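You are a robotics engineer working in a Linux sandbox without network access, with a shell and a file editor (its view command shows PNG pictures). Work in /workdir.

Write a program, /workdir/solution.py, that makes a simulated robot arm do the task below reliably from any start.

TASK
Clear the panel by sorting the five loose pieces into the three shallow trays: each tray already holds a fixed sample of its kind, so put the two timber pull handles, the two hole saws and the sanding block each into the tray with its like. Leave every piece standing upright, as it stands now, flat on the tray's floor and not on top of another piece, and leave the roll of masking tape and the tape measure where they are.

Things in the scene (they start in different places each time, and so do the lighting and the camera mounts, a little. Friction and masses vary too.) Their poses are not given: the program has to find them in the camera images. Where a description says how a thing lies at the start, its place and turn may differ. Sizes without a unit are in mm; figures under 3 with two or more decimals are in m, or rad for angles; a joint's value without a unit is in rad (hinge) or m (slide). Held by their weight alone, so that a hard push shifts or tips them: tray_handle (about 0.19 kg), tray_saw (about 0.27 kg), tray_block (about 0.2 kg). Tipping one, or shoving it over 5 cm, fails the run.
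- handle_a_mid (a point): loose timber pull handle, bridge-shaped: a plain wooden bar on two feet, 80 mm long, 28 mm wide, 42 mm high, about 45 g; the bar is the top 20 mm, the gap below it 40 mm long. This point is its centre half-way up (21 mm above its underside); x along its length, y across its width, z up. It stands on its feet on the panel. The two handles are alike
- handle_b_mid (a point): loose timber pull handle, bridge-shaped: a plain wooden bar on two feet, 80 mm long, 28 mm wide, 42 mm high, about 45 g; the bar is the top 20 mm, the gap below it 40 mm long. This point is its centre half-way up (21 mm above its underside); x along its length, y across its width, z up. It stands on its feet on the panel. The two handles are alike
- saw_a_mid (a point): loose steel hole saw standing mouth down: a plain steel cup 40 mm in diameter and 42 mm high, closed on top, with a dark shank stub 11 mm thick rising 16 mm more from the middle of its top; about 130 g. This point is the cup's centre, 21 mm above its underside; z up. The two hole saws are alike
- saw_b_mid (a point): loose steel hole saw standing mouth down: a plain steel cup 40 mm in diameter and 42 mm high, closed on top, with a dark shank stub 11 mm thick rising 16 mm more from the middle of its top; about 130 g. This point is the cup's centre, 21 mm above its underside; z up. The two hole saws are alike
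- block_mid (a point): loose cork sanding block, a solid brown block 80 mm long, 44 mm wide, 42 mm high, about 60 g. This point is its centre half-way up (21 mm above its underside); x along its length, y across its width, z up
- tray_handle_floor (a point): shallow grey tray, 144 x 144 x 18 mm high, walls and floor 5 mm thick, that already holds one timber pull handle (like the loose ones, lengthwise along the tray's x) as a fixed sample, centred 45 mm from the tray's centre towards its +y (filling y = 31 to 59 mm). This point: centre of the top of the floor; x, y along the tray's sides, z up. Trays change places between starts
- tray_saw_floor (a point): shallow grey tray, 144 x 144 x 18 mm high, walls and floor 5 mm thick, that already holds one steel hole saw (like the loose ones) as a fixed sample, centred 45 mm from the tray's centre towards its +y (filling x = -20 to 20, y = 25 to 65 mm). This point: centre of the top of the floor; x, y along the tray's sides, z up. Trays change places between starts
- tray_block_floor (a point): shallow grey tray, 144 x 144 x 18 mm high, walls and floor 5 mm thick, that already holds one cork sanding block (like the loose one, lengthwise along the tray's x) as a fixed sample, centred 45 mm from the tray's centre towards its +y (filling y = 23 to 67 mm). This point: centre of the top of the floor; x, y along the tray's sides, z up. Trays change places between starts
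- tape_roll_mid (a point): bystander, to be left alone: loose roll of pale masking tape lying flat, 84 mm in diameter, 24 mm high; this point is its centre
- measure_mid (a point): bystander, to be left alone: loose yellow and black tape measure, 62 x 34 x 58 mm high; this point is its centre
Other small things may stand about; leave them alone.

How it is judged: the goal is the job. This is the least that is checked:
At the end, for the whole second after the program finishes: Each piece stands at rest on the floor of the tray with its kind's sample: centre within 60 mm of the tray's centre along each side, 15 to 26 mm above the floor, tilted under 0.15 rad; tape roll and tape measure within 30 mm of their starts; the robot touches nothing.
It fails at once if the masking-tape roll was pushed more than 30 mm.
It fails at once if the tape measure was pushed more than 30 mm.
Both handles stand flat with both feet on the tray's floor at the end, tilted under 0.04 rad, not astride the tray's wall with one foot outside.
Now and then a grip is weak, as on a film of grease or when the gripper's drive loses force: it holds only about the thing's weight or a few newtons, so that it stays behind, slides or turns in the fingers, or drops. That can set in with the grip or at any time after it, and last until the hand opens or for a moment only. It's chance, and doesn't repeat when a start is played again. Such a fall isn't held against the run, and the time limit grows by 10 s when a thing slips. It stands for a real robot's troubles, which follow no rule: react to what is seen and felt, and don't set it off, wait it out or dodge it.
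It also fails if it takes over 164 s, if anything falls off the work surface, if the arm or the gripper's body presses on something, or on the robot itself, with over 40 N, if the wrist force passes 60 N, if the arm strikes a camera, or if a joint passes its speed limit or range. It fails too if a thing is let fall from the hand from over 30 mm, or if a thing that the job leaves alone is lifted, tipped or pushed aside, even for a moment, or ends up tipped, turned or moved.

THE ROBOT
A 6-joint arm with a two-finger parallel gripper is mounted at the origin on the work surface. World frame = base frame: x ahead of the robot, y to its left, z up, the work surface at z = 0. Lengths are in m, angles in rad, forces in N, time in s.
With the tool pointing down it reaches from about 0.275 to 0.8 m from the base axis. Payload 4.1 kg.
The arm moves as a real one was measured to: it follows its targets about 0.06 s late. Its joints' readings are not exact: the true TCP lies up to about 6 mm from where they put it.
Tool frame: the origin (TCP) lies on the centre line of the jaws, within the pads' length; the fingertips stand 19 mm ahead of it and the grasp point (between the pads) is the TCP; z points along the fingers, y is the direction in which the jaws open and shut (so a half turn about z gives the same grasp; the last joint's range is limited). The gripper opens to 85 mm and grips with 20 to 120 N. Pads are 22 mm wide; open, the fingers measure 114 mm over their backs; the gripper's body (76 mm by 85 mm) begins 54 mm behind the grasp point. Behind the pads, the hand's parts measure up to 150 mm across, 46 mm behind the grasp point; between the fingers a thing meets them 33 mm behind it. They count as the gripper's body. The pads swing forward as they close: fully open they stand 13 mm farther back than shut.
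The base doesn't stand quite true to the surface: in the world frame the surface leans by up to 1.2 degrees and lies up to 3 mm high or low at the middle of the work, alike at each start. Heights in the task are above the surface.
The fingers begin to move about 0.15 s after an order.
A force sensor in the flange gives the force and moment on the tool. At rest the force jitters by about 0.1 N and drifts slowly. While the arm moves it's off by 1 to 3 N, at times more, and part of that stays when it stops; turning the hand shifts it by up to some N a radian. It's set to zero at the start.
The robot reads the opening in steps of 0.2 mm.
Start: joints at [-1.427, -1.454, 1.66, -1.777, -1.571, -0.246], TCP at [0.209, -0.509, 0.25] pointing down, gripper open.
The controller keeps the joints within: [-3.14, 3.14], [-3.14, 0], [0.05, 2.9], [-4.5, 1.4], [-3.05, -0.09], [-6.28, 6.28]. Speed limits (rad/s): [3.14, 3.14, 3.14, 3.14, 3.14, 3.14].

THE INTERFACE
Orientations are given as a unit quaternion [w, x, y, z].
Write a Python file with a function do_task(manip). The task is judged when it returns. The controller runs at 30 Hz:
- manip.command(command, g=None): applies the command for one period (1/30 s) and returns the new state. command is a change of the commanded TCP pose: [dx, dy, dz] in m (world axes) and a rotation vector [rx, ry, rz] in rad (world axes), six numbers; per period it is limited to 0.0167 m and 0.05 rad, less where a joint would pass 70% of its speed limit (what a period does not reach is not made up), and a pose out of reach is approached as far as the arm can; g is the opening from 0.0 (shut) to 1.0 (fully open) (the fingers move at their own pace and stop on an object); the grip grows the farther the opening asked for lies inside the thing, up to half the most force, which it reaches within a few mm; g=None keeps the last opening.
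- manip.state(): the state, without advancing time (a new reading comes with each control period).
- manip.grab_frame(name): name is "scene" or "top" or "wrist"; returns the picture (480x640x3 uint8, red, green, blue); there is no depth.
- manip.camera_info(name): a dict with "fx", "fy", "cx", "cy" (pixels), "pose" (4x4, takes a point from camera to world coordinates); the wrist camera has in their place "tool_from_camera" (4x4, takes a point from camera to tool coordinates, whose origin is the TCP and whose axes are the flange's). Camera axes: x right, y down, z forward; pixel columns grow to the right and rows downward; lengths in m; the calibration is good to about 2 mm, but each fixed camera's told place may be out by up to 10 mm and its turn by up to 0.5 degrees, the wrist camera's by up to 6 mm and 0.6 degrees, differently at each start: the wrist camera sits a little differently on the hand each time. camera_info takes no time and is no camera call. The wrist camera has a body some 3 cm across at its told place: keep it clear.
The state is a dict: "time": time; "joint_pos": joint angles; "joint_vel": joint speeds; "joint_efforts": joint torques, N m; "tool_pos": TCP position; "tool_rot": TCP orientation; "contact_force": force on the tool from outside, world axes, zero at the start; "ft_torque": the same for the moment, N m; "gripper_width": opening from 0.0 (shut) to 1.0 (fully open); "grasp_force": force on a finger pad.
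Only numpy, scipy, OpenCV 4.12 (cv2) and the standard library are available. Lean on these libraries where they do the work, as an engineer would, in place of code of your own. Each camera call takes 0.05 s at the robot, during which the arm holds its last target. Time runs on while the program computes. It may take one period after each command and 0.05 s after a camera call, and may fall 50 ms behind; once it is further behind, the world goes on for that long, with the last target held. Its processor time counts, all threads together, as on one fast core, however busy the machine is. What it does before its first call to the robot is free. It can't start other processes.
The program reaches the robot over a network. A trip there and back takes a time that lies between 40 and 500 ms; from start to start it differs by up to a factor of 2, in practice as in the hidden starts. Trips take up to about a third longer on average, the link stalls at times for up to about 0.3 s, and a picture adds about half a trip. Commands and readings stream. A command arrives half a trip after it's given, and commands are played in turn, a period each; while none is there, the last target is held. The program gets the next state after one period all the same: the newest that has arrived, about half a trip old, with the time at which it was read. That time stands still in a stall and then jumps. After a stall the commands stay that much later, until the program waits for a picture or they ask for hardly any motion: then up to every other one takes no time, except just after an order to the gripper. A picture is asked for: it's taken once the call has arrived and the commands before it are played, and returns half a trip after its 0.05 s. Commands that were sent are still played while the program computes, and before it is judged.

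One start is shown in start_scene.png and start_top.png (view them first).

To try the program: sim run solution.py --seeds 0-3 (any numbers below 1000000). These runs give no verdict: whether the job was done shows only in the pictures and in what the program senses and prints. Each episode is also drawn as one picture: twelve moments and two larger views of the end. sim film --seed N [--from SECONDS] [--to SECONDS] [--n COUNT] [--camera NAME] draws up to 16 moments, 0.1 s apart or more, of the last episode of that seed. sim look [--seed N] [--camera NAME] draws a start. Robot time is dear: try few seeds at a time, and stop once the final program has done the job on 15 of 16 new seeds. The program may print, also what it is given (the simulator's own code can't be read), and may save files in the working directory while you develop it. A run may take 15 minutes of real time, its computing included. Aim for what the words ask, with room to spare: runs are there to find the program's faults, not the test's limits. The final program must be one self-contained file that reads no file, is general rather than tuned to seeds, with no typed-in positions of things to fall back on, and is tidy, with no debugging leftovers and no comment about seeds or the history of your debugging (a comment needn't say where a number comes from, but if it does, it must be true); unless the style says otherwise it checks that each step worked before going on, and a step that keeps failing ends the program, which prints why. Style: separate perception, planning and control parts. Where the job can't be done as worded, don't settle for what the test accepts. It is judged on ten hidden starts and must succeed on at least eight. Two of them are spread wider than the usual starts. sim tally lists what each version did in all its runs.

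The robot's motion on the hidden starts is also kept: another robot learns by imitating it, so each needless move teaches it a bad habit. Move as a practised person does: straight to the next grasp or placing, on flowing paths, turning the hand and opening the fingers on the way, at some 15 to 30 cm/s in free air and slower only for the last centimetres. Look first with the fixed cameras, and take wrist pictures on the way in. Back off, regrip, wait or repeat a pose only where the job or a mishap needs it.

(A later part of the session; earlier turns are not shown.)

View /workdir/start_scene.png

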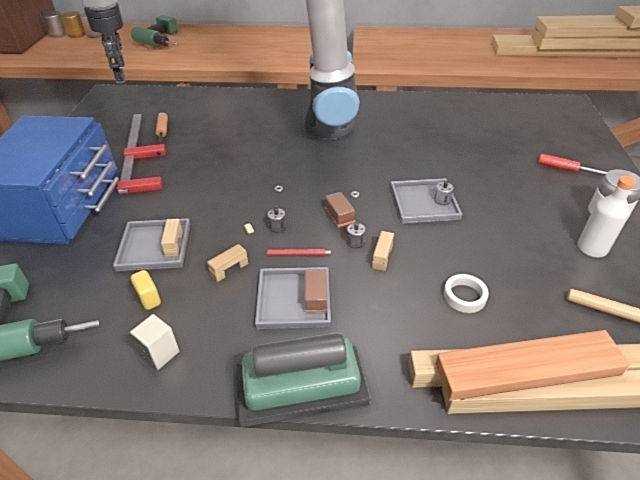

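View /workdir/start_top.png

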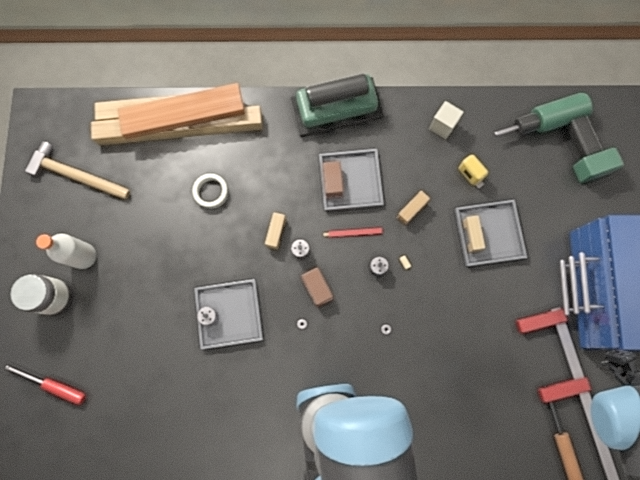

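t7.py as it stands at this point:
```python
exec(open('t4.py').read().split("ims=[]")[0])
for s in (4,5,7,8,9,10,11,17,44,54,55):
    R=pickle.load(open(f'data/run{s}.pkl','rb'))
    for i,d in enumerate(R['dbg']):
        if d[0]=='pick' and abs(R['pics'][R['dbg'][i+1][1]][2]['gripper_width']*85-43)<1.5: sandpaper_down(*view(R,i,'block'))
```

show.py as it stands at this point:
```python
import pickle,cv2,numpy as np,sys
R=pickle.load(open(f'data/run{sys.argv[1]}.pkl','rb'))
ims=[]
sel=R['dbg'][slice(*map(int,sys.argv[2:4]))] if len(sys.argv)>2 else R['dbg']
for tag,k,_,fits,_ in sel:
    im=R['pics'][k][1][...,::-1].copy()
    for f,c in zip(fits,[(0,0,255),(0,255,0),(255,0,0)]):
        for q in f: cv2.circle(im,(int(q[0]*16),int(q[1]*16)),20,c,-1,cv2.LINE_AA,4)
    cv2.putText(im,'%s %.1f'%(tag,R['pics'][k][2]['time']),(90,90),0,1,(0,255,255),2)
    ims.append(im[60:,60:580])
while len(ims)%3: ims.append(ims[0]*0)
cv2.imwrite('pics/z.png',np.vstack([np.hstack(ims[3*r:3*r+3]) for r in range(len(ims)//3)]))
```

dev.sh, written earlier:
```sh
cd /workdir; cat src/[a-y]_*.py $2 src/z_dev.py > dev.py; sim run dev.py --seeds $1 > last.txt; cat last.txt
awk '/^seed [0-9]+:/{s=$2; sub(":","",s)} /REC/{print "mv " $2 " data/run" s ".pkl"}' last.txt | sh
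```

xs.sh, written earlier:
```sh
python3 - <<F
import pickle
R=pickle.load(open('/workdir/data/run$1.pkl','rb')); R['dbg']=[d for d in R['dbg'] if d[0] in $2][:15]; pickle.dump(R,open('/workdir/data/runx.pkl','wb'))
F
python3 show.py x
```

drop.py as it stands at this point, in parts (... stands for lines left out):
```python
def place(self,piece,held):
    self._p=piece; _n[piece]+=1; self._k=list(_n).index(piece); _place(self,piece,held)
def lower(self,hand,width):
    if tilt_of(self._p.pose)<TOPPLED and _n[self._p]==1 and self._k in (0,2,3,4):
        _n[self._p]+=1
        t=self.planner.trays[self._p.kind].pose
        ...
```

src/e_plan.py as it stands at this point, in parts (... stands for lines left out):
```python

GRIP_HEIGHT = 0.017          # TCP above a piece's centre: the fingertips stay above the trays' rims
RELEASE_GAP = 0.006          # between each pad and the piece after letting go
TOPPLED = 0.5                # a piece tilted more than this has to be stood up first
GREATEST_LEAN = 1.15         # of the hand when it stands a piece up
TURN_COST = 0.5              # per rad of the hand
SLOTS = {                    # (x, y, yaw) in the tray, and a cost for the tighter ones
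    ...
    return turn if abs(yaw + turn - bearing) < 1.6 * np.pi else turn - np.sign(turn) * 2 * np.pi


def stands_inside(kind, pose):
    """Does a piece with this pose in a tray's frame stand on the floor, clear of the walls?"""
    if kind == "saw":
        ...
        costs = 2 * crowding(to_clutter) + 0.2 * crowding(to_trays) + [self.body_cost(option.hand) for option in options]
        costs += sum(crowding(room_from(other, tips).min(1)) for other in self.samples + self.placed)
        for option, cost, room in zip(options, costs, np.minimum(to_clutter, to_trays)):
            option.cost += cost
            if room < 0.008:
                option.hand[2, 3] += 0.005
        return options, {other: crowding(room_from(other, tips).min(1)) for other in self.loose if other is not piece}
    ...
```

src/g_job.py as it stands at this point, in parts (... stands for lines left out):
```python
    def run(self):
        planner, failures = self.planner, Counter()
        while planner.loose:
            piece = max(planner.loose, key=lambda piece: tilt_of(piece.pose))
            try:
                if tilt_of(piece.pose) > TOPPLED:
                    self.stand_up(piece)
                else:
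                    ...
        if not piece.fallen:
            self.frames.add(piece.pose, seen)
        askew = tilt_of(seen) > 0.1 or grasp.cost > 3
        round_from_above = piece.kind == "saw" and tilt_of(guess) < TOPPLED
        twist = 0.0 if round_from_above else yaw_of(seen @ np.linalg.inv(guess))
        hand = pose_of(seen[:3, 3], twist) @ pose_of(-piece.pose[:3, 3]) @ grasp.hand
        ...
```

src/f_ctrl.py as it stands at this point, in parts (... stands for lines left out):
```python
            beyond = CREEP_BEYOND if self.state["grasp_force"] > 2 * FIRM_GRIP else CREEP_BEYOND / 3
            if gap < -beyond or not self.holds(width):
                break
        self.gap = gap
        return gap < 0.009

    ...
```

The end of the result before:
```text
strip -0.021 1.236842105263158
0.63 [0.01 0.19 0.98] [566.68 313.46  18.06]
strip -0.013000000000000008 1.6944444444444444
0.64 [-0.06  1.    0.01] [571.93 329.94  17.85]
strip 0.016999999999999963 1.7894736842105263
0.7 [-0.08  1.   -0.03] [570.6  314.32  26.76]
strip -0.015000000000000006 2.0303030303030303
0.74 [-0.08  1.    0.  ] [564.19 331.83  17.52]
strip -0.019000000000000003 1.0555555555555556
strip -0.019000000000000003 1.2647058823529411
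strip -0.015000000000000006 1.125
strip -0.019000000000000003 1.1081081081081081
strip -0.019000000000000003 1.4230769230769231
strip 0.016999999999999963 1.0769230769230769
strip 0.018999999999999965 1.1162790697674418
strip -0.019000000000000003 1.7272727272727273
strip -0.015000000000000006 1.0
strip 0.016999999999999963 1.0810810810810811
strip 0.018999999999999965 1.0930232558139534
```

```bash
cd /workdir; python3 - <<'E'
p='/workdir/src/d_wrist.py';s=open(p).read()
a=s.index('    """The block looks much');b=s.index("def find_fallen")
s=s[:a]+'''    """The block looks much the same on its side, but for a brighter, redder strip along one edge."""
    lanes = np.r_[-0.021:-0.010:0.002, 0.011:0.022:0.002]
    tone = np.array([[1, 0, 0], [1, 0, -1]]).T
    gain = np.array([view.colour(pose, [y]) @ tone for y in lanes]) / np.maximum(view.colour(pose) @ tone, 1)
    strip = (gain > [1.12, 1.35]).all(1)
    print(gain[gain[:,1].argmax()], strip.sum())
    return pose @ turned([np.sign(lanes[strip][0]) * np.pi / 2, 0, 0]) if strip.any() else pose


'''+s[b:]
open(p,'w').write(s)
E
python3 t6.py;python3 t7.py; sed -i '/print(gain/d' src/d_wrist.py; sed -i 's/self._k in (0,2,3,4)/self._p.kind=="block"/;s/self._k==1/False/' drop.py;  sh dev.sh 13 drop.py | grep -vE " (held|place) "; sh xs.sh 13 "('search','after','pick')"
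```

View /workdir/pics/z.png

```text
[1.25 1.79] 3
0.7 [-0.08  1.   -0.03] [570.6  314.32  26.76]
[1.24 1.97] 3
0.74 [-0.08  1.    0.  ] [564.19 331.83  17.52]
[0.84 1.06] 0
[0.82 1.26] 0
[0.98 1.15] 0
[0.98 1.11] 0
[0.85 1.42] 0
[0.98 1.08] 0
[0.95 1.12] 0
[0.78 1.73] 0
[1.   1.03] 0
[1.03 1.08] 0
[1.05 1.12] 0
seed 13: ran (46.93 s, 2.92 s of it while the program computed)
  peaks (forces smoothed over 0.04 s; joint_speed as a share of its limit): {'wrist_N': 12.06, 'joint_speed': 0.49}
  printed:
      2.6 pick saw 0.69 [-7.32 -1.19  0.7 ] [ 384.41 -184.69   21.7 ] 0.0
      7.5 after 0.28 0.72 [-0.2   1.1  -1.54]
      8.7 pick saw 0.72 [ 0.42 -1.4  -2.  ] [548.74  52.7   16.79] 0.0
     12.7 after 0.7 0.72 [-0.24  0.83 -0.36]
     14.2 pick handle 0.88 [-0.39 -0.08  1.24] [ 704.85 -115.64   19.62] 0.0
     18.7 after -0.66 0.87 [-0.29 -0.23 -0.03]
     20.7 pick block 0.81 [-0.64 -0.82 -0.54] [518.63 -61.54  18.84] 0.0
    block: TEST drop
     26.3 search 0.49 [569.22 294.08  24.09] 1.44
     27.6 search 0.67 [566.69 295.06  24.38] 0.44
     28.5 pick block 0.72 [2.15 0.02 1.12] [568.77 295.1   25.46] 0.0
    block: the grip is not firm
    block: the grip is not firm
    block: could not be gripped
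     32.3 search 0.5 [570.68 287.9   23.46] 0.21
     33.7 search 0.64 [567.57 292.88  26.65] 0.43
     34.6 pick block 0.7 [ 2.35  0.35 -1.03] [569.85 293.24  25.57] 0.0
    block: the grip is not firm
    block: the grip is not firm
    block: could not be gripped
     38.4 search 0.49 [570.48 292.64  21.64] 0.35
     39.6 search 0.62 [568.13 291.14  26.95] 0.44
     40.5 pick block 0.69 [ 2.46  0.4  -1.15] [570.52 291.56  25.74] 0.0
    block: the grip is not firm
    block: the grip is not firm
    block: could not be gripped
     44.3 search 0.48 [570.97 291.14  22.31] 0.35
     45.5 search 0.62 [568.73 289.58  28.1 ] 0.44
    stopped: the block went wrong 4 times
    REC /workdir/data/r_821803.pkl
seed 13 drawn, picture: /workdir/pics/film_111_13.png
1 run
```

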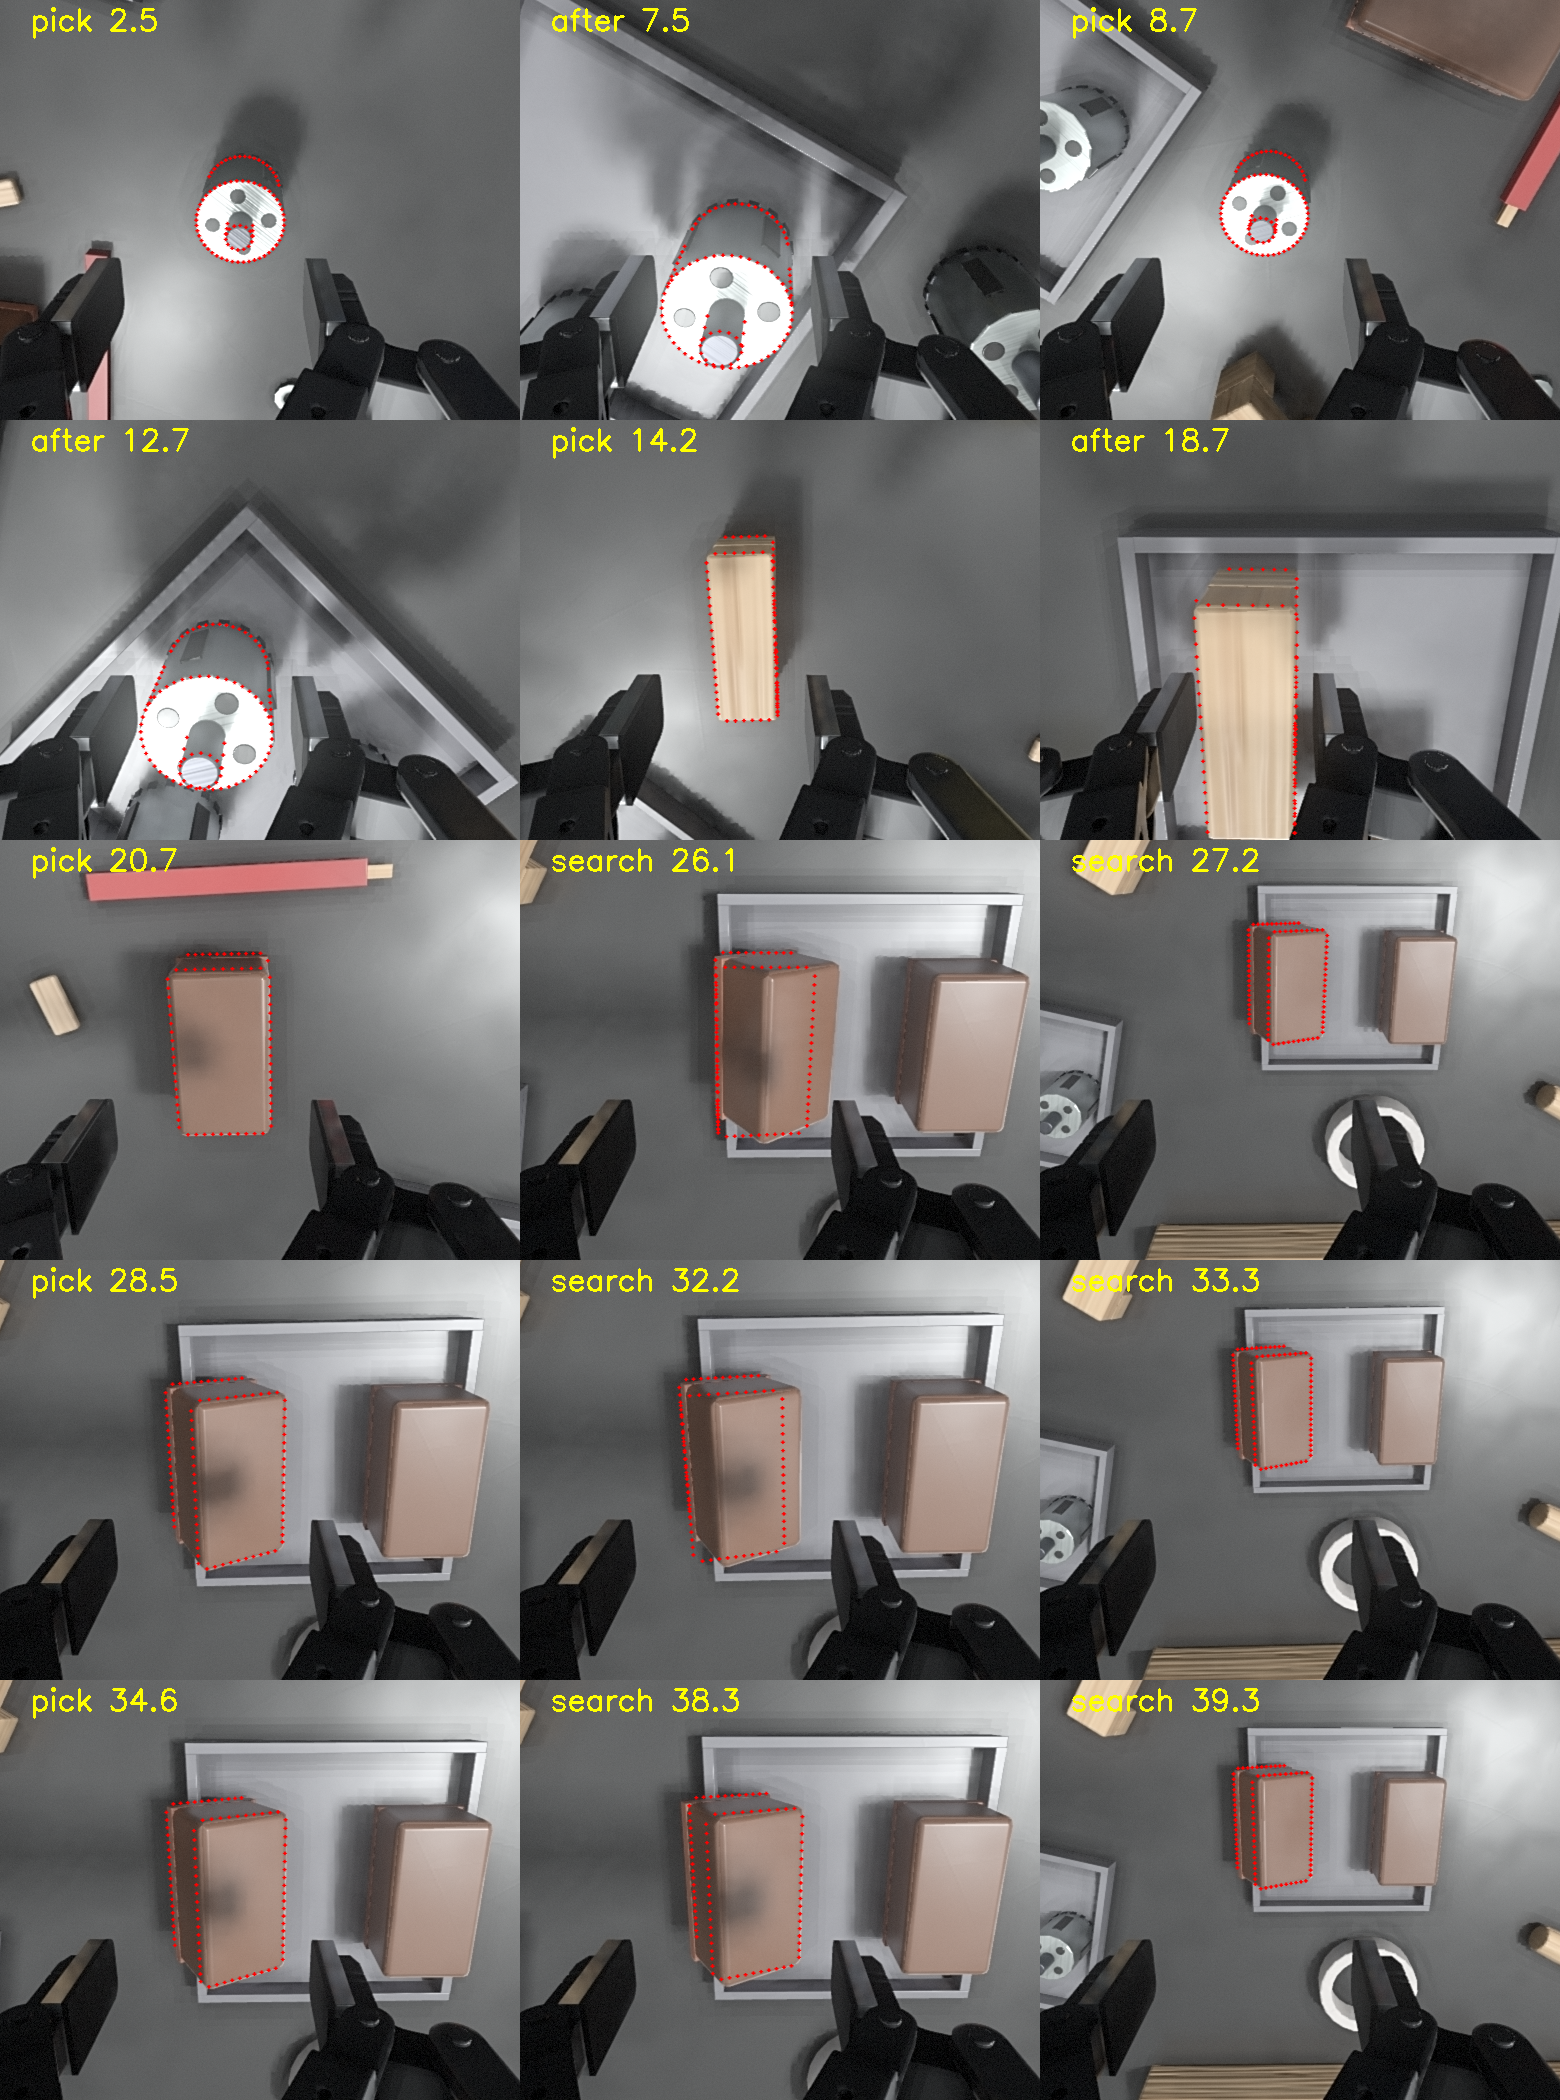

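```bash
cd /workdir; python3 - <<'E'
p='/workdir/src/e_plan.py';s=open(p).read()
s=s.replace("TOPPLED = 0.5                # a piece tilted more than this has to be stood up first\n","")
s=s.replace('''def stands_inside(''','''def toppled(piece):
    """Is the piece tilted so that upright jaws would not square it?"""
    return tilt_of(piece.pose) > 0.5 or (piece.kind != "saw" and abs(piece.pose[2, 1]) > 0.2)


def stands_inside(''')
s=s.replace('''            option.cost += cost
''','''            option.cost += cost + 10 * abs(option.hand[:3, 1] @ piece.pose[:3, 2])
''')
open(p,'w').write(s)
p='/workdir/src/g_job.py';s=open(p).read()
s=s.replace("max(planner.loose, key=lambda piece: tilt_of(piece.pose))","max(planner.loose, key=toppled)").replace("if tilt_of(piece.pose) > TOPPLED:","if toppled(piece):").replace("tilt_of(guess) < TOPPLED","not toppled(piece)")
open(p,'w').write(s)
E
sed -i 's/tilt_of(self._p.pose)<TOPPLED/not toppled(self._p)/' drop.py; sh dev.sh 13 drop.py | grep -vE " (held|place) "; sh xs.sh 13 "('search','after','pick')"; python3 show.py x 6 15
```

View /workdir/pics/z.png

```bash
cd /workdir; cat src/[a-y]_*.py | grep -v "DBG(" | grep -v "self.gap = gap" > solution.py; cat solution.py | sed -n '1,60p;330,1400p'; awk 'length>120{print FILENAME": "FNR" "length}' solution.py
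```

```text
seed 13: ran (54.65 s, 1.65 s of it while the program computed)
  peaks (forces smoothed over 0.04 s; joint_speed as a share of its limit): {'wrist_N': 21.76, 'joint_speed': 0.49}
  printed:
      2.6 pick saw 0.7 [-7.51 -0.31 -1.49] [ 384.23 -183.8    19.51] 0.0
      7.7 after -1.39 0.73 [ 0.51 -0.02 -0.88]
      8.8 pick saw 0.74 [ 0.39 -1.68 -1.19] [548.71  52.72  16.6 ] 0.0
     12.8 after 0.65 0.73 [-0.19  0.73 -0.26]
     14.2 pick handle 0.88 [-0.39  0.13  1.58] [ 704.84 -115.12   19.06] 0.0
     18.7 after -1.22 0.85 [-0.28 -0.13 -0.67]
     20.7 pick block 0.81 [-0.53 -1.17 -0.27] [518.69 -61.59  18.31] 0.0
    block: TEST drop
     26.3 search 0.48 [568.29 309.34  24.49] 0.16
     27.5 search 0.66 [566.56 294.96  24.38] 0.44
     32.1 pick block 0.9 [ 1.52 -0.83  0.14] [568.   294.15  24.49] 0.0
     41.9 pick block 0.85 [-0.16  1.58 -0.83] [410.51 281.8   13.22] 0.0
     45.9 after -1.58 0.85 [-0.23 -0.1  -1.99]
     47.2 pick handle 0.94 [-3.31 -2.05  0.07] [477.21 179.07  15.57] 0.0
     52.5 after -0.03 0.86 [-0.17  0.23  0.31]
    REC /workdir/data/r_821803.pkl
seed 13 drawn, picture: /workdir/pics/film_112_13.png
1 run
```

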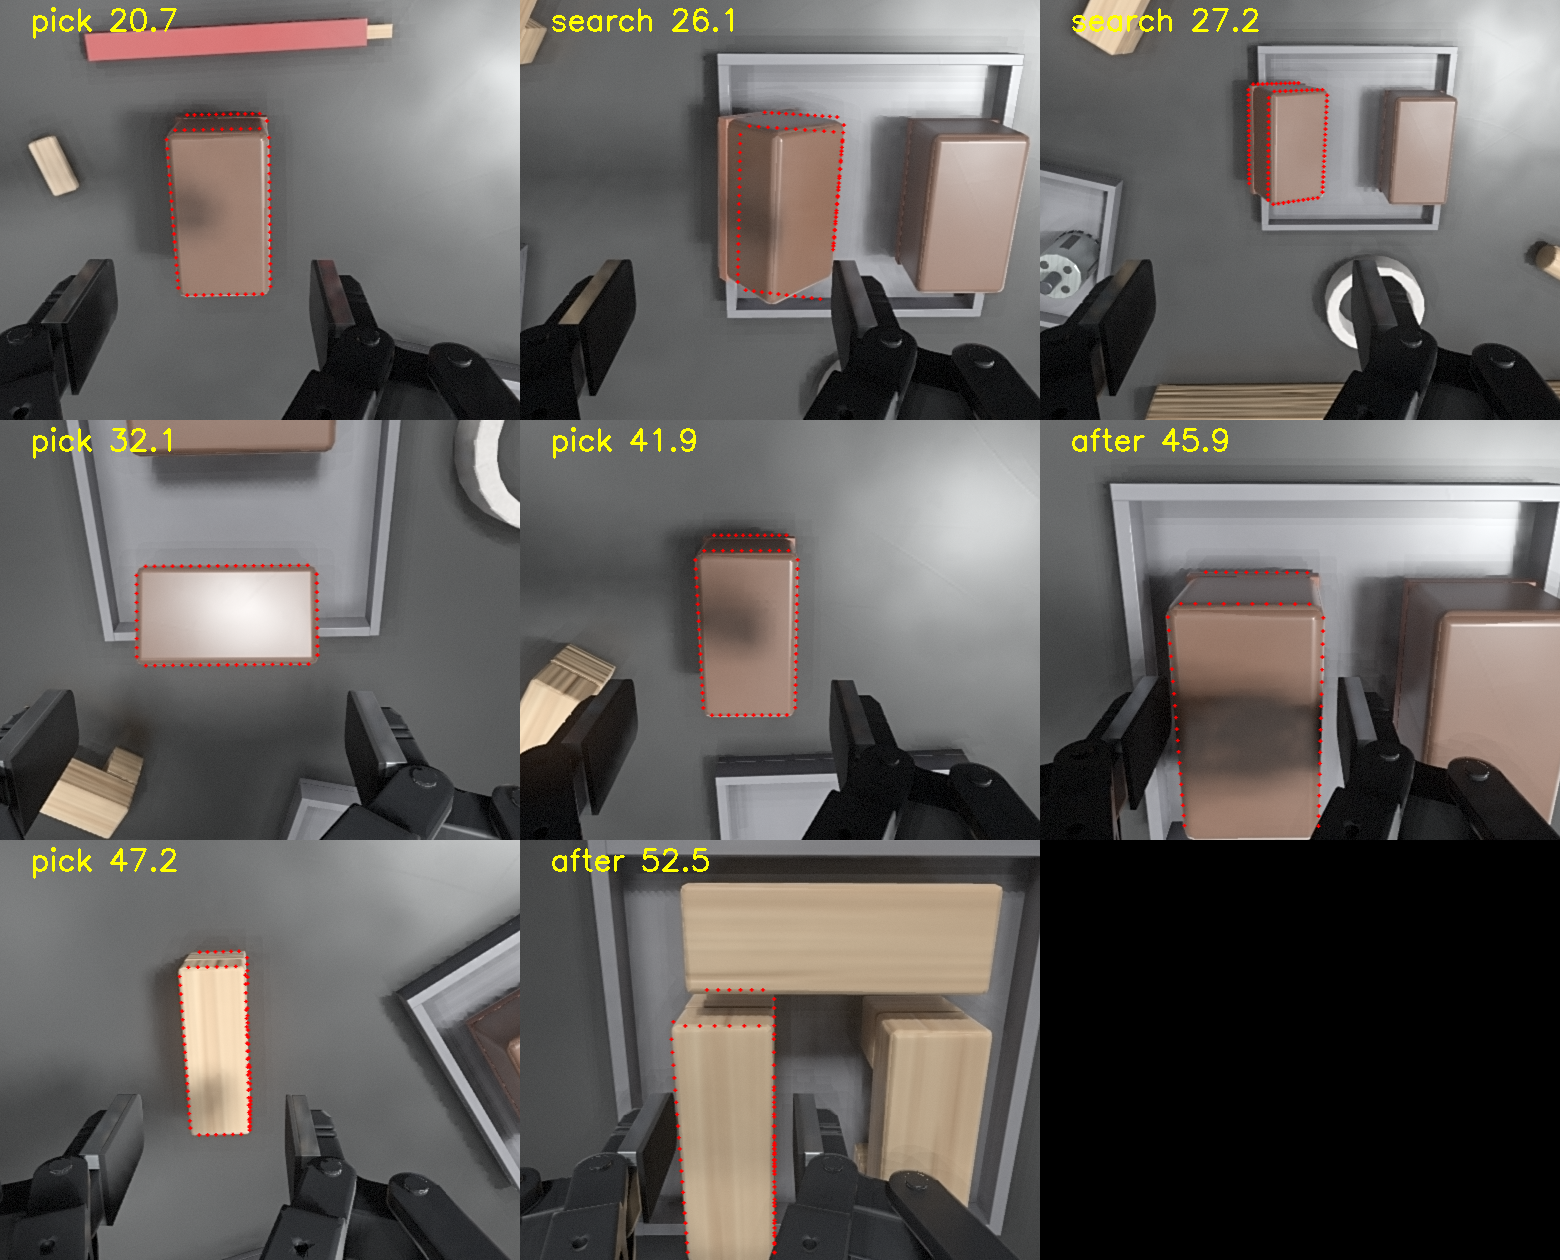

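```text
"""Sort two pull handles, two hole saws and a sanding block into the trays holding their like.

Perception fits edge models of the known shapes to the pictures: the fixed cameras give the
layout, the wrist camera the last millimetres.  Planning chooses the order, grasps and tray
places that leave the hand room and keep the path short.  Control streams blended moves and
sets each piece down by touch.  Lengths are in m, angles in rad, forces in N.
"""
import copy
import itertools
from collections import Counter
from dataclasses import dataclass

import cv2
import numpy as np
from scipy import ndimage
from scipy.spatial.transform import Rotation

cv2.setNumThreads(1)

LOOSE_COUNT = {"handle": 2, "saw": 2, "block": 1}
WIDTH = {"handle": 0.028, "saw": 0.040, "block": 0.044}
LENGTH, HALF_HEIGHT = 0.080, 0.021
TRAY_HALF, TRAY_INNER_HALF, TRAY_FLOOR, TRAY_RIM = 0.072, 0.067, 0.005, 0.018
FULL_OPENING = 0.085
REACH = (0.275, 0.80)
TRAVEL_SPEED = 0.28
TOOL_IN_HAND = np.diag([1.0, -1.0, -1.0, 1.0])
CLOSE_BY = 0.5               # only the wrist camera comes nearer to a thing than this


class TaskError(Exception):
    """A step failed for good."""


# ======================================================================================
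# Geometry of the things and of the hand
# ======================================================================================

def pose_of(position, yaw=0.0):
    pose = np.eye(4)
    pose[:2, :2] = [[np.cos(yaw), -np.sin(yaw)], [np.sin(yaw), np.cos(yaw)]]
    pose[:3, 3] = position
    return pose


def turned(rotvec):
    pose = np.eye(4)
    pose[:3, :3] = Rotation.from_rotvec(rotvec).as_matrix()
    return pose


def yaw_of(pose):
    return np.arctan2(pose[1, 0], pose[0, 0])


def tilt_of(pose):
    return np.arccos(np.clip(pose[2, 2], -1, 1))


def wrap(angle, period=2 * np.pi):

def shift_grid(radius, step):
    line = np.arange(-round(radius / step), round(radius / step) + 1) * step
    shifts = np.array(list(itertools.product(line, line, [0.0])))
    return shifts[np.linalg.norm(shifts, axis=1) <= radius + step / 2]


def spun(pose, yaws):
    """The pose turned about the vertical through its own origin."""
    return [pose_of(pose[:3, 3], yaw) @ pose_of(-pose[:3, 3]) @ pose for yaw in yaws]


class Grid:
    """The work area as a metric picture: rows run along x, columns along y."""
    ORIGIN = np.array([0.10, -0.70])
    EXTENT = np.array([0.78, 1.40])

    def __init__(self, cell):
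        self.cell = cell
        self.size = tuple(int(n) for n in np.round(self.EXTENT / cell))

    def picture(self, view, height):
        """What the view shows on the level plane at that height."""
        rays = np.array([[0, self.cell, self.ORIGIN[0]], [self.cell, 0, self.ORIGIN[1]], [0, 0, height]])
        rays[:, 2] -= view.eye
        return cv2.warpPerspective(view.image, view.matrix @ view.pose[:3, :3].T @ rays, self.size[::-1],
                                   flags=cv2.INTER_LINEAR | cv2.WARP_INVERSE_MAP,
                                   borderMode=cv2.BORDER_REPLICATE).astype(np.float32)

    def cells(self, points):
        return (points[..., :2] - self.ORIGIN) / self.cell

    def stencil(self, radius, yaw=0.0):
        """Coordinates of a square patch's cells in a frame turned by yaw."""
        count = round(radius / self.cell)
        x, y = np.mgrid[-count:count + 1, -count:count + 1] * self.cell
        return x * np.cos(yaw) + y * np.sin(yaw), y * np.cos(yaw) - x * np.sin(yaw)

    def peaks(self, responses, yaws, least, count, apart, height):
        """Poses and strengths of the highest local maxima within reach, over all the turns tried."""
        responses = np.array(responses)
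        best = responses.max(0)
        highest = cv2.dilate(best, np.ones((int(apart / self.cell) | 1,) * 2, np.uint8))
        poses = []
        for row, column in sorted(np.argwhere((best == highest) & (best > least)), key=lambda at: -best[tuple(at)]):
            place = self.ORIGIN + self.cell * np.array([row, column])
            if REACH[0] - 0.02 < np.linalg.norm(place) < REACH[1] + 0.03:
                poses.append((pose_of([*place, height], yaws[responses[:, row, column].argmax()]), best[row, column]))
        return poses[:count]


FINE, COARSE = Grid(0.0025), Grid(0.004)
SLIDE = (0.005, 0.005, 0, 0, 0, 0.15)
SLIDE_AND_LIFT = (0.005, 0.005, 0.005, 0, 0, 0.15)
TUMBLE = (0.005, 0.005, 0.005, 0.05, 0.05, 0.15)


def propose_trays(top):
    """Square frames of edges."""
    grey = FINE.picture(top, TRAY_RIM).mean(2)
    gx, gy = (cv2.Sobel(grey, cv2.CV_32F, *order, scale=1 / 8) for order in ((0, 1), (1, 0)))
    energy = gx * gx + gy * gy + 25
    square, diagonal = (cv2.resize(part / energy, COARSE.size[::-1], interpolation=cv2.INTER_AREA)
                        for part in (gx * gx - gy * gy, 2 * gx * gy))
    yaws, responses = np.radians(np.arange(-45, 45, 6)), []
    for yaw in yaws:
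        x, y = np.abs(COARSE.stencil(0.10, yaw))
        rim = np.abs(np.maximum(x, y) - (TRAY_HALF + TRAY_INNER_HALF) / 2) < 0.005
        across_x = cv2.addWeighted(square, np.cos(2 * yaw), diagonal, np.sin(2 * yaw), 0)
        responses.append(cv2.filter2D(across_x, -1, (np.sign(x - y) * rim / rim.sum()).astype(np.float32)))
    return [pose for pose, _ in COARSE.peaks(responses, yaws, 0.1, 7, 0.16, TRAY_FLOOR)]


def propose_bars(top):
    """Patches of the colour of wood or cork, about the size of a handle or the block."""
    red, green, blue = cv2.split(COARSE.picture(top, 1.5 * HALF_HEIGHT))
    warm = np.clip(((red - blue) / (red + 20) - 0.10) / 0.08, 0, 1)
    warm *= (green - blue > 0.17 * (red - blue)) & (green - blue < 0.32 * green)
    yaws, responses = np.radians(np.arange(-90, 90, 15)), []
    for yaw in yaws:
        x, y = np.abs(COARSE.stencil(0.064, yaw))
        margin = np.maximum(x - 0.046, y - 0.027)
        inside, outside = (x < 0.039) & (y < 0.015), (margin > 0) & (margin < 0.008)
        responses.append(cv2.filter2D(warm, -1, (inside / inside.sum() - outside / outside.sum()).astype(np.float32)))
    return [pose for pose, _ in COARSE.peaks(responses, yaws, 0.45, 10, 0.05, HALF_HEIGHT)]


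def propose_saws(top):
    """Bright discs with a dark middle, each with its likeness."""
    grey = FINE.picture(top, 2 * HALF_HEIGHT).mean(2)
    radius = np.hypot(*FINE.stencil(0.025))
    disc = np.interp(radius, [0.004, 0.008, 0.013, 0.015, 0.018, 0.022], [0.1, 0.65, 0.65, 1, 1, 0]).astype(np.float32)
    match = np.pad(cv2.matchTemplate(grey, disc, cv2.TM_CCOEFF_NORMED), len(disc) // 2)
    spread = np.sqrt(np.maximum(cv2.blur(grey * grey, disc.shape) - cv2.blur(grey, disc.shape) ** 2, 0))
    return FINE.peaks([match * np.minimum(spread / 12, 1)], [0.0], 0.5, 8, 0.05, HALF_HEIGHT)


@dataclass(eq=False)
class Thing:
    """A piece or a tray: its kind and where it is believed to be."""
    kind: str
    pose: np.ndarray
    score: float = 0.0
    fallen: bool = False


class FixedCameras:
    """One picture from each fixed camera.  Poses come from the top one; the other confirms them."""

    def __init__(self, images, infos):
        self.top, self.scene = (View(images[name], infos[name], infos[name]["pose"], 0.7) for name in ("top", "scene"))
        self.disagreement, self.doubt = np.zeros(3), 0.04

    def fit(self, shape, poses, radius=0.008):
        """The fitted pose in each picture and the mean of the two scores."""
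        pose = self.top.refine(shape, self.top.search(shape, poses, shift_grid(radius, 0.0022)), SLIDE, (2, 1.5))
        other = self.scene.search(shape, [pose], self.disagreement + shift_grid(self.doubt, 0.0025))
        return pose, other, (self.top.score(shape, pose) + self.scene.score(shape, other)) / 2

    def trays(self):
        fits = [self.fit(TRAY, spun(pose, [-0.04, 0, 0.04])) for pose in propose_trays(self.top)]
        fits = sorted((fit for fit in fits if fit[2] > 0.45), key=lambda fit: -fit[2])[:3]
        if fits:
            self.disagreement = np.mean([(other - pose)[:3, 3] for pose, other, _ in fits], axis=0)
            self.doubt = 0.018
        return [pose for pose, _, _ in fits]

    def pieces(self):
        """Everything that looks like an upright piece, the likeliest first."""
        found = []
        for guess in propose_bars(self.top):
            other = pose_of(self.disagreement) @ guess
            red, green, blue = np.array([self.top.colour(guess), self.scene.colour(other)]).T
            if ((green - blue) / green).max() > 0.32:
                continue  # as yellow as the tape measure
            kind = "block" if (green[0] - blue[0]) < 0.405 * (red[0] - blue[0]) else "handle"
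            pose, _, score = self.fit(SHAPES[kind], spun(guess, np.radians(np.arange(-90, 90, 7.5))), 0.015)
            found.append(Thing(kind, pose, score))
        for guess, likeness in propose_saws(self.top):
            pose, _, score = self.fit(SHAPES["saw"], [guess])
            found.append(Thing("saw", pose, (score + likeness) / 2))
        distinct = []
        for thing in sorted(found, key=lambda thing: -thing.score):
            likely = thing.score > (0.55 if thing.kind == "saw" else 0.4)
            if likely and all(distance(thing.pose, kept.pose) > 0.025 for kept in distinct):
                distinct.append(thing)
        return distinct


def in_tray(pose, tray_pose, half=TRAY_HALF):
    return np.abs((np.linalg.inv(tray_pose) @ pose)[:2, 3]).max() < half


def survey(cameras):
    """The trays by kind, each turned so that its sample lies towards +y, and the loose pieces."""
    frames, pieces = cameras.trays(), cameras.pieces()
    if len(frames) < 3:
        raise TaskError(f"found {len(frames)} trays of 3")

    def with_sample(frame, kind):
        """How surely a tray holds a sample of this kind, and the tray's pose if it does."""
        options = []
        for pose in spun(frame, np.arange(4) * np.pi / 2):
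            there = [piece for piece in pieces if distance(pose @ SAMPLE_IN_TRAY, piece.pose) < 0.018]
            if there:
                options.append((1 + there[0].score if there[0].kind == kind else 0, pose))
            else:
                options.append((cameras.fit(SHAPES[kind], [pose @ SAMPLE_IN_TRAY], 0.004)[2], pose))
        return max(options, key=lambda option: option[0])

    table = [{kind: with_sample(frame, kind) for kind in SHAPES} for frame in frames]
    kinds = max(itertools.permutations(SHAPES), key=lambda order: sum(row[kind][0] for row, kind in zip(table, order)))
    trays = {kind: Thing(kind, row[kind][1], row[kind][0]) for row, kind in zip(table, kinds)}
    for tray in trays.values():
        if tray.score < 0.35:
            raise TaskError(f"found no tray with a sample {tray.kind}")
    loose = []
    for kind, count in LOOSE_COUNT.items():
        found = [piece for piece in pieces
                 if piece.kind == kind and not any(in_tray(piece.pose, tray.pose) for tray in trays.values())]
        if len(found) < count:
            raise TaskError(f"found {len(found)} loose {kind} of {count}")
        loose += found[:count]
    return trays, loose


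class Clutter:
    """Distance to whatever else stands about, from the top picture.

    Sorts: "bulky" things, things "standing" high enough to meet a finger, and "any" visible edge.
    """

    def __init__(self, top, known):
        picture = cv2.GaussianBlur(FINE.picture(top, 0.035), (0, 0), 0.8)
        brightest, darkest = picture.max(2), picture.min(2)
        coloured = ((brightest - darkest) > np.minimum(0.2 * (brightest + 20), 36)).astype(np.uint8)
        pale = (cv2.morphologyEx(darkest, cv2.MORPH_TOPHAT, np.ones((25, 25), np.uint8)) > 55).astype(np.uint8)
        pale[cv2.dilate(coloured, np.ones((5, 5), np.uint8)) > 0] = 0
        mask = cv2.morphologyEx(coloured, cv2.MORPH_OPEN, cv2.getStructuringElement(cv2.MORPH_ELLIPSE, (11, 11))) | pale
        for shape, pose in known:
            corners = apply(pose, shape.corners().reshape(-1, 3))
            corners = top.eye + (corners - top.eye) * (0.035 - top.eye[2]) / (corners[:, 2:] - top.eye[2])
            hull = cv2.convexHull(np.round(FINE.cells(corners)[:, ::-1]).astype(np.int32))
            cv2.fillConvexPoly(mask, hull, 0)
            cv2.polylines(mask, [hull], True, 0, 5)
        _, labels, stats, _ = cv2.connectedComponentsWithStats(cv2.morphologyEx(mask, cv2.MORPH_CLOSE, np.ones((7, 7), np.uint8)))
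        area = np.where(labels > 0, stats[labels, cv2.CC_STAT_AREA], 0) * FINE.cell ** 2
        marks = cv2.Canny(brightest.astype(np.uint8), 60, 110) > 0
        self.distances = {name: self.signed_distance(part)
                          for name, part in (("bulky", area > 0.008), ("standing", area > 0.0009), ("any", marks))}

    @staticmethod
    def signed_distance(mask):
        outside, inside = (cv2.distanceTransform(part.astype(np.uint8), cv2.DIST_L2, 5) for part in (~mask, mask))
        return (outside - np.minimum(inside, 4)) * FINE.cell

    def room(self, points, sort="standing"):
        cells = np.moveaxis(FINE.cells(points), -1, 0)
        return ndimage.map_coordinates(self.distances[sort], cells, order=1, mode="nearest")


# How much grey-level edges count beside colour edges: highlights on rounded edges mislead.
SHADING = {"handle": 0.45, "block": 0.25, "saw": 1.0}
# The ways a piece can rest on the surface, and the range of yaws in degrees that look different.
RESTS = {
    "handle": [(pose_of([0, 0, 0.021]), 180), (pose_of([0, 0, 0.014]) @ turned([np.pi / 2, 0, 0]), 360),
               (pose_of([0, 0, 0.021]) @ turned([np.pi, 0, 0]), 180)],
    "block": [(pose_of([0, 0, 0.021]), 180)],
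    "saw": [(pose_of([0, 0, 0.021]), 10), (pose_of([0, 0, 0.020]) @ turned([np.pi / 2, 0, 0]), 360)],
}


def open_pads():
    """The sharp edges of the two pads, fully open, in the tool frame."""
    edges, boxes = [], []
    for side in (1, -1):
        inner, outer = 42.5 * side, 49 * side
        edges += [((11, outer, -31), (11, outer, 2.5)), ((11, inner, 2.5), (11, outer, 2.5)),
                  ((11, inner, -31), (11, outer, -31)), ((9, inner, 6), (-9, inner, 6)),
                  ((-11, inner, 4), (-11, inner, -14))]
        boxes.append([(-11, min(inner, outer), -31), (11, max(inner, outer), 2.5)])
    return Shape(edges, boxes, spacing=1.2)


def fingers(opening):
    """What the fingers hide, in the hand frame."""
    gap, tip = 500 * opening, -1000 * tip_ahead(opening)
    boxes = [[(-10, gap + 1, tip + 1), (10, gap + 10, tip + 44)], [(-12, gap - 2, tip + 44), (12, gap + 50, tip + 70)]]
    mirrored = [[(x0, -y1, z0), (x1, -y0, z1)] for (x0, y0, z0), (x1, y1, z1) in boxes]
    return Solid(boxes + mirrored)


class WristCamera:
    """Measures things close up, in the robot's frame."""

    def __init__(self, info, image):
        """Correct the camera's told place from where a picture shows the open pads."""
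        self.info = info
        view, pads = View(image, info, info["tool_from_camera"], 1.0), open_pads()
        shifts = np.array(list(itertools.product(np.arange(-7, 8) / 1000, repeat=3)))
< truncated lines 321-722 >
...opening(self, opening):
        self.order = float(np.clip(opening / FULL_OPENING, 0, 1))

    def holds(self, width):
        return self.opening > width - 0.005

    def step(self, target):
        before, after = (Rotation.from_euler("ZY", q[3:]) for q in (self.target, target))
        command = np.r_[target[:3] - self.target[:3], (after * before.inv()).as_rotvec()]
        self.state = self.manip.command(command, self.order)
        self.pace, self.target = target - self.target, np.array(target)

    def follow(self, legs, stop=None):
        """Play the legs; returns False if stop(time) ended them early."""
        origin = self.target.copy()
        for tick in range(1, int(np.ceil(max(leg.end for leg in legs) / PERIOD)) + 1):
            self.step(origin + sum(leg.at(tick * PERIOD) for leg in legs))
            if stop and stop(tick * PERIOD):
                return False
        return True

    def brake(self):
        pace = self.pace
        for share in np.linspace(1, 0, 7)[1:]:
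            self.step(self.target + share * pace)

    def wait(self, done, limit):
        for _ in range(round(limit / PERIOD)):
            if done():
                return True
            self.step(self.target)
        return done()

    def back_off(self):
        """Draw the target back up to where the hand is, easing the force on what it met."""
        height = self.hand[2, 3]
        while self.target[2] < height - 1e-6:
            self.step(self.target + vertical(min(height - self.target[2], 0.015)))

    def at_rest(self):
        """Has the arm stopped?  If so, allow for any motion that the controller cut short."""
        if np.abs(self.state["joint_vel"]).max() > 0.03:
            return False
        reached = self.coordinates(self.hand)
        if (np.abs(reached - self.target) > [0.002, 0.002, 0.002, 0.01, 0.01]).any():
            self.target = reached
        return True

    def picture(self, name):
        """A picture with the arm at rest."""
        for _ in range(3):
            image, self.state = self.manip.grab_frame(name), self.manip.state()
            if self.at_rest():
                break
        return image

    def travel(self, hand, opening=None, carrying=None):
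        """Rise clear, cross over in a low arch, turning on the way, and end at the given pose.

        The fingers go to the opening once clear.  Returns False on losing a carried piece of that width.
        """
        change = self.coordinates(hand) - self.target
        lift = max(change[2] + min(ARCH, 0.15 * np.linalg.norm(change[:2])), 0)
        rise = Leg(vertical(lift))
        across = Leg(change * [1, 1, 0, 1, 1], start=0.4 * rise.duration if lift > 0.03 else 0.0)
        sink = Leg(vertical(change[2] - lift), least=min(0.55 * across.duration, 1.0))
        sink.start = max(across.end - sink.duration, 0.8 * rise.end)

        def watch(time):
            if opening and time >= across.start:
                self.set_opening(opening)
            return carrying and not self.holds(carrying)

        return self.follow([rise, across, sink], watch)

    def descent(self, hand):
        """Legs down to the pose, lining up with it in the upper half of the way."""
        change = self.coordinates(hand) - self.target
        align = Leg(change * [1, 1, 0, 1, 1], least=0.35)
        sink = Leg(vertical(change[2]), least=0.75)
        sink.start = max(align.duration - 0.5 * sink.duration, 0)
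        return [align, sink]

    def reach_round(self, hand, width, wary):
        """Go down round a piece, closing on arrival; returns False on bumping into something."""
        legs, free = self.descent(pose_of([0, 0, WARY_WAY * wary]) @ hand), self.force
        if wary:
            legs.append(Leg(vertical(-WARY_WAY), start=legs[-1].end - 0.1, speed=WARY_SPEED))

        def watch(time):
            if time > legs[-1].end - 0.15:
                self.set_opening(width - SQUEEZE)
            return np.linalg.norm(self.force - free) > BUMP_FORCE

        if self.follow(legs, watch):
            return True
        self.back_off()
        return False

    def grip(self, width):
        """Close on a piece; returns whether it is held firmly."""
        self.set_opening(width - SQUEEZE)
        firm = self.wait(lambda: self.state["grasp_force"] > FIRM_GRIP or not self.holds(width), 0.9)
        return firm and abs(self.opening - width) < 0.004

    def set_down(self, hand, width):
        """Lower a held piece until it touches; returns False if something stopped it well above the pose."""
        floor, free = hand[2, 3], self.force
        legs, origin = self.descent(pose_of([0, 0, CREEP_GAP]) @ hand), self.target.copy()
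        for tick in range(1, round((legs[-1].end + 3.0) / PERIOD)):
            target = origin + sum(leg.at(tick * PERIOD) for leg in legs)
            if tick * PERIOD > legs[-1].end - 0.2:
                creep = max(self.target[2] - CREEP_SPEED * PERIOD, self.hand[2, 3] - CREEP_LEAD)
                target[2] = min(target[2], creep, self.target[2])
            self.step(target)
            gap, push = self.hand[2, 3] - floor, self.force - free
            # At speed the arm's own jolts pass for a light touch, so only a real bump counts there.
            if np.linalg.norm(push) > BUMP_FORCE or (gap < CREEP_GAP + 0.0015 and push[2] > TOUCH_FORCE):
                self.back_off()
                break
            # A weak grip lets the piece slide back before the touch can be felt.
            beyond = CREEP_BEYOND if self.state["grasp_force"] > 2 * FIRM_GRIP else CREEP_BEYOND / 3
            if gap < -beyond or not self.holds(width):
                break
        return gap < 0.009

    def release(self, opening):
        self.set_opening(opening)
        if not self.wait(lambda: self.opening > opening - 0.004, 2.0):
            raise TaskError("the fingers do not open")


# ======================================================================================
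# The job
# ======================================================================================

FAINT_MATCH, GOOD_MATCH, SURE_MATCH = 0.4, 0.5, 0.63
TRIES = 4


class Mishap(Exception):
    """A step went wrong, and the piece has to be looked for near a place."""

    def __init__(self, what, place):
        super().__init__(what)
        self.place = np.array(place[:2])


class Job:
    def __init__(self, manip):
        self.arm = Arm(manip)
        self.infos = {name: manip.camera_info(name) for name in ("top", "scene", "wrist")}
        cameras = self.fixed_cameras()
        self.wrist = WristCamera(self.infos["wrist"], self.arm.picture("wrist"))
        trays, loose = survey(cameras)
        known = [(SHAPES[piece.kind], piece.pose) for piece in loose]
        for kind, tray in trays.items():
            known += [(TRAY, tray.pose), (SHAPES[kind], tray.pose @ SAMPLE_IN_TRAY)]
        self.planner = Planner(trays, loose, Clutter(cameras.top, known))
        self.frames = Registration()

    def fixed_cameras(self):
        return FixedCameras({name: self.arm.picture(name) for name in ("top", "scene")}, self.infos)

    def view(self, image, shading=1.0):
        return self.wrist.view(image, self.arm.hand, self.arm.opening, shading)

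    def others_like(self, piece):
        """The poses, in the robot's frame, of the other pieces of this kind."""
        return [self.frames.to_robot(other.pose) for other in self.planner.others(piece) if other.kind == piece.kind]

    def run(self):
        planner, failures = self.planner, Counter()
        while planner.loose:
            piece = max(planner.loose, key=toppled)
            try:
                if toppled(piece):
                    self.stand_up(piece)
                else:
                    piece, grasp = planner.next_grasp(self.arm.target[:2], self.arm.target[3])
                    self.place(piece, between_jaws(self.pick(piece, grasp)))
            except Mishap as mishap:
                print(f"{piece.kind}: {mishap}")
                self.recover(piece, mishap.place)
                failures[piece] += 1
                if failures[piece] >= TRIES and piece in planner.loose:
                    raise TaskError(f"the {piece.kind} went wrong {TRIES} times") from mishap

    def withdraw(self):
        self.arm.follow([Leg(vertical(max(SAFE_HEIGHT - self.arm.target[2], 0)))])

    def pick(self, piece, grasp):
        """Take hold of the piece; returns its pose in the hand."""
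        arm, shape = self.arm, SHAPES[piece.kind]
        arm.travel(self.above(grasp.hand), opening=grasp.opening)
        view, guess = self.view(arm.picture("wrist"), SHADING[piece.kind]), self.frames.to_robot(piece.pose)
        freedom = TUMBLE if piece.fallen else SLIDE_AND_LIFT
        seen, score = locate(view, shape, guess, 0.03, self.frames.doubt(guess), freedom)
        if score < (FAINT_MATCH if piece.fallen else GOOD_MATCH):
            raise Mishap("not seen where it was expected", guess[:3, 3])
        if piece.fallen and distance(seen, guess) > 0.012:
            raise Mishap("has moved again", seen[:3, 3])
        if not piece.fallen:
            self.frames.add(piece.pose, seen)
        askew = tilt_of(seen) > 0.1 or grasp.cost > 3
        round_from_above = piece.kind == "saw" and not toppled(piece)
        twist = 0.0 if round_from_above else yaw_of(seen @ np.linalg.inv(guess))
        hand = pose_of(seen[:3, 3], twist) @ pose_of(-piece.pose[:3, 3]) @ grasp.hand
        if not arm.reach_round(hand, grasp.width, wary=askew):
            arm.release(grasp.opening)
            self.planner.bumps.append(grasp.hand)
            raise Mishap("the hand bumped into something", seen[:3, 3])
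        for _ in range(2):
            if arm.grip(grasp.width):
                return np.linalg.inv(hand) @ seen
            print(f"{piece.kind}: the grip is not firm")
            arm.release(grasp.opening)
        raise Mishap("could not be gripped", seen[:3, 3])

    def above(self, hand):
        return pose_of([0, 0, LOOK_HEIGHT]) @ self.frames.to_robot(hand)

    def carry(self, hand, width):
        if not self.arm.travel(self.above(hand), carrying=width):
            lost_at = self.arm.hand[:3, 3]
            self.arm.brake()
            raise Mishap("slipped out of the hand", lost_at)

    def lower(self, hand, width):
        """Set the held piece down; returns False if the way was blocked."""
        down = self.arm.set_down(hand, width)
        if not self.arm.holds(width):
            self.arm.brake()
            raise Mishap("slipped out on the way down", self.arm.target)
        return down

    def place(self, piece, held):
        """Carry the piece to its tray, stand it on the floor and check it."""
        arm, shape, width = self.arm, SHAPES[piece.kind], WIDTH[piece.kind]
        tray = self.planner.trays[piece.kind]
        for _ in range(TRIES):
            placing = self.planner.placing(piece, held, arm.target[:2], arm.target[3])
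            self.carry(placing.hand, width)
            image = arm.picture("wrist")
            if not arm.holds(width):
                raise Mishap("slipped out over the tray", arm.target)
            held = locate_held(self.view(image, SHADING[piece.kind]).in_frame(arm.hand), shape, held)
            view, guess = self.view(image), self.frames.to_robot(tray.pose)
            view.occluders += [(shape, pose) for pose in [arm.hand @ held] + self.others_like(piece)]
            floor, score = locate(view, TRAY, guess, 0.03, self.frames.doubt(guess))
            if score < GOOD_MATCH:
                raise TaskError(f"the {piece.kind} tray is not where it was")
            self.frames.add(tray.pose, floor)
            if self.lower(floor @ placing.slot @ np.linalg.inv(held), width):
                break
            print(f"{piece.kind}: bumped into something above the tray")
            self.planner.bumps.append(placing.hand)
        else:
            raise TaskError(f"the way down into the {piece.kind} tray is blocked")
        arm.release(width + 2 * RELEASE_GAP)
        view = self.view(arm.picture("wrist"), SHADING[piece.kind])
        seen, score = locate(view, shape, floor @ placing.slot, 0.008, 0.002)
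        if score < FAINT_MATCH or not stands_inside(piece.kind, np.linalg.inv(floor) @ seen):
            raise Mishap("may not stand flat in the tray", seen[:3, 3])
        self.planner.put_away(piece, tray.pose @ np.linalg.inv(floor) @ seen)

    def stand_up(self, piece):
        """Put a toppled piece back on its feet on a bare part of the panel."""
        grasp = self.planner.leaning_grasp(piece)
        hand, stood = self.planner.bare_spot(piece, self.pick(piece, grasp))
        self.carry(hand, grasp.width)
        self.arm.wait(self.arm.at_rest, 1.0)
        if not self.lower(self.frames.to_robot(hand), grasp.width):
            raise TaskError(f"the {piece.kind} cannot be stood up: something is in the way")
        self.arm.release(grasp.opening)
        self.withdraw()
        piece.pose = stood

    def recover(self, piece, place):
        """Find the piece again after a mishap; it is done with if it happens to stand well."""
        piece.pose, piece.fallen = self.frames.to_map(self.search(piece, place)), True
        if self.planner.stands_well(piece):
            self.planner.put_away(piece, piece.pose)

    def search(self, piece, place):
        """Look for the piece from close by, then from higher up; returns its pose in the robot's frame."""
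        arm = self.arm
        offset = self.frames.offset(pose_of([*place, 0]))
        around = np.r_[place, offset[2]]
        best, best_score = None, FAINT_MATCH
        for height, radius in ((0.12, 0.06), (0.24, 0.16)):
            arm.travel(pose_of(around + [0, 0, height], arm.target[3]), opening=max(arm.opening, 0.065))
            view = self.view(arm.picture("wrist"), SHADING[piece.kind])
            view.discount([(TRAY, self.frames.to_robot(tray.pose)) for tray in self.planner.trays.values()]
                          + [(SHAPES[other.kind], self.frames.to_robot(other.pose)) for other in self.planner.others(piece)])
            places = around + shift_grid(radius, 0.004)
            places = places[self.planner.room_beside(piece, places - offset) > 0.006]
            pose, score = find_fallen(view, piece.kind, places) if len(places) else (None, 0.0)
            if score > best_score:
                best, best_score = pose, score
            if score > SURE_MATCH:
                break
        if best is None:
            raise TaskError(f"the {piece.kind} cannot be found")
        return best


def do_task(manip):
    job = None
    try:
        job = Job(manip)
        job.run()
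    except TaskError as error:
        print(f"stopped: {error}")
    if job:
        job.withdraw()
solution.py: 535 130
solution.py: 631 126
solution.py: 829 121
solution.py: 835 121
solution.py: 856 124
solution.py: 902 122
solution.py: 903 121
solution.py: 1285 125
```

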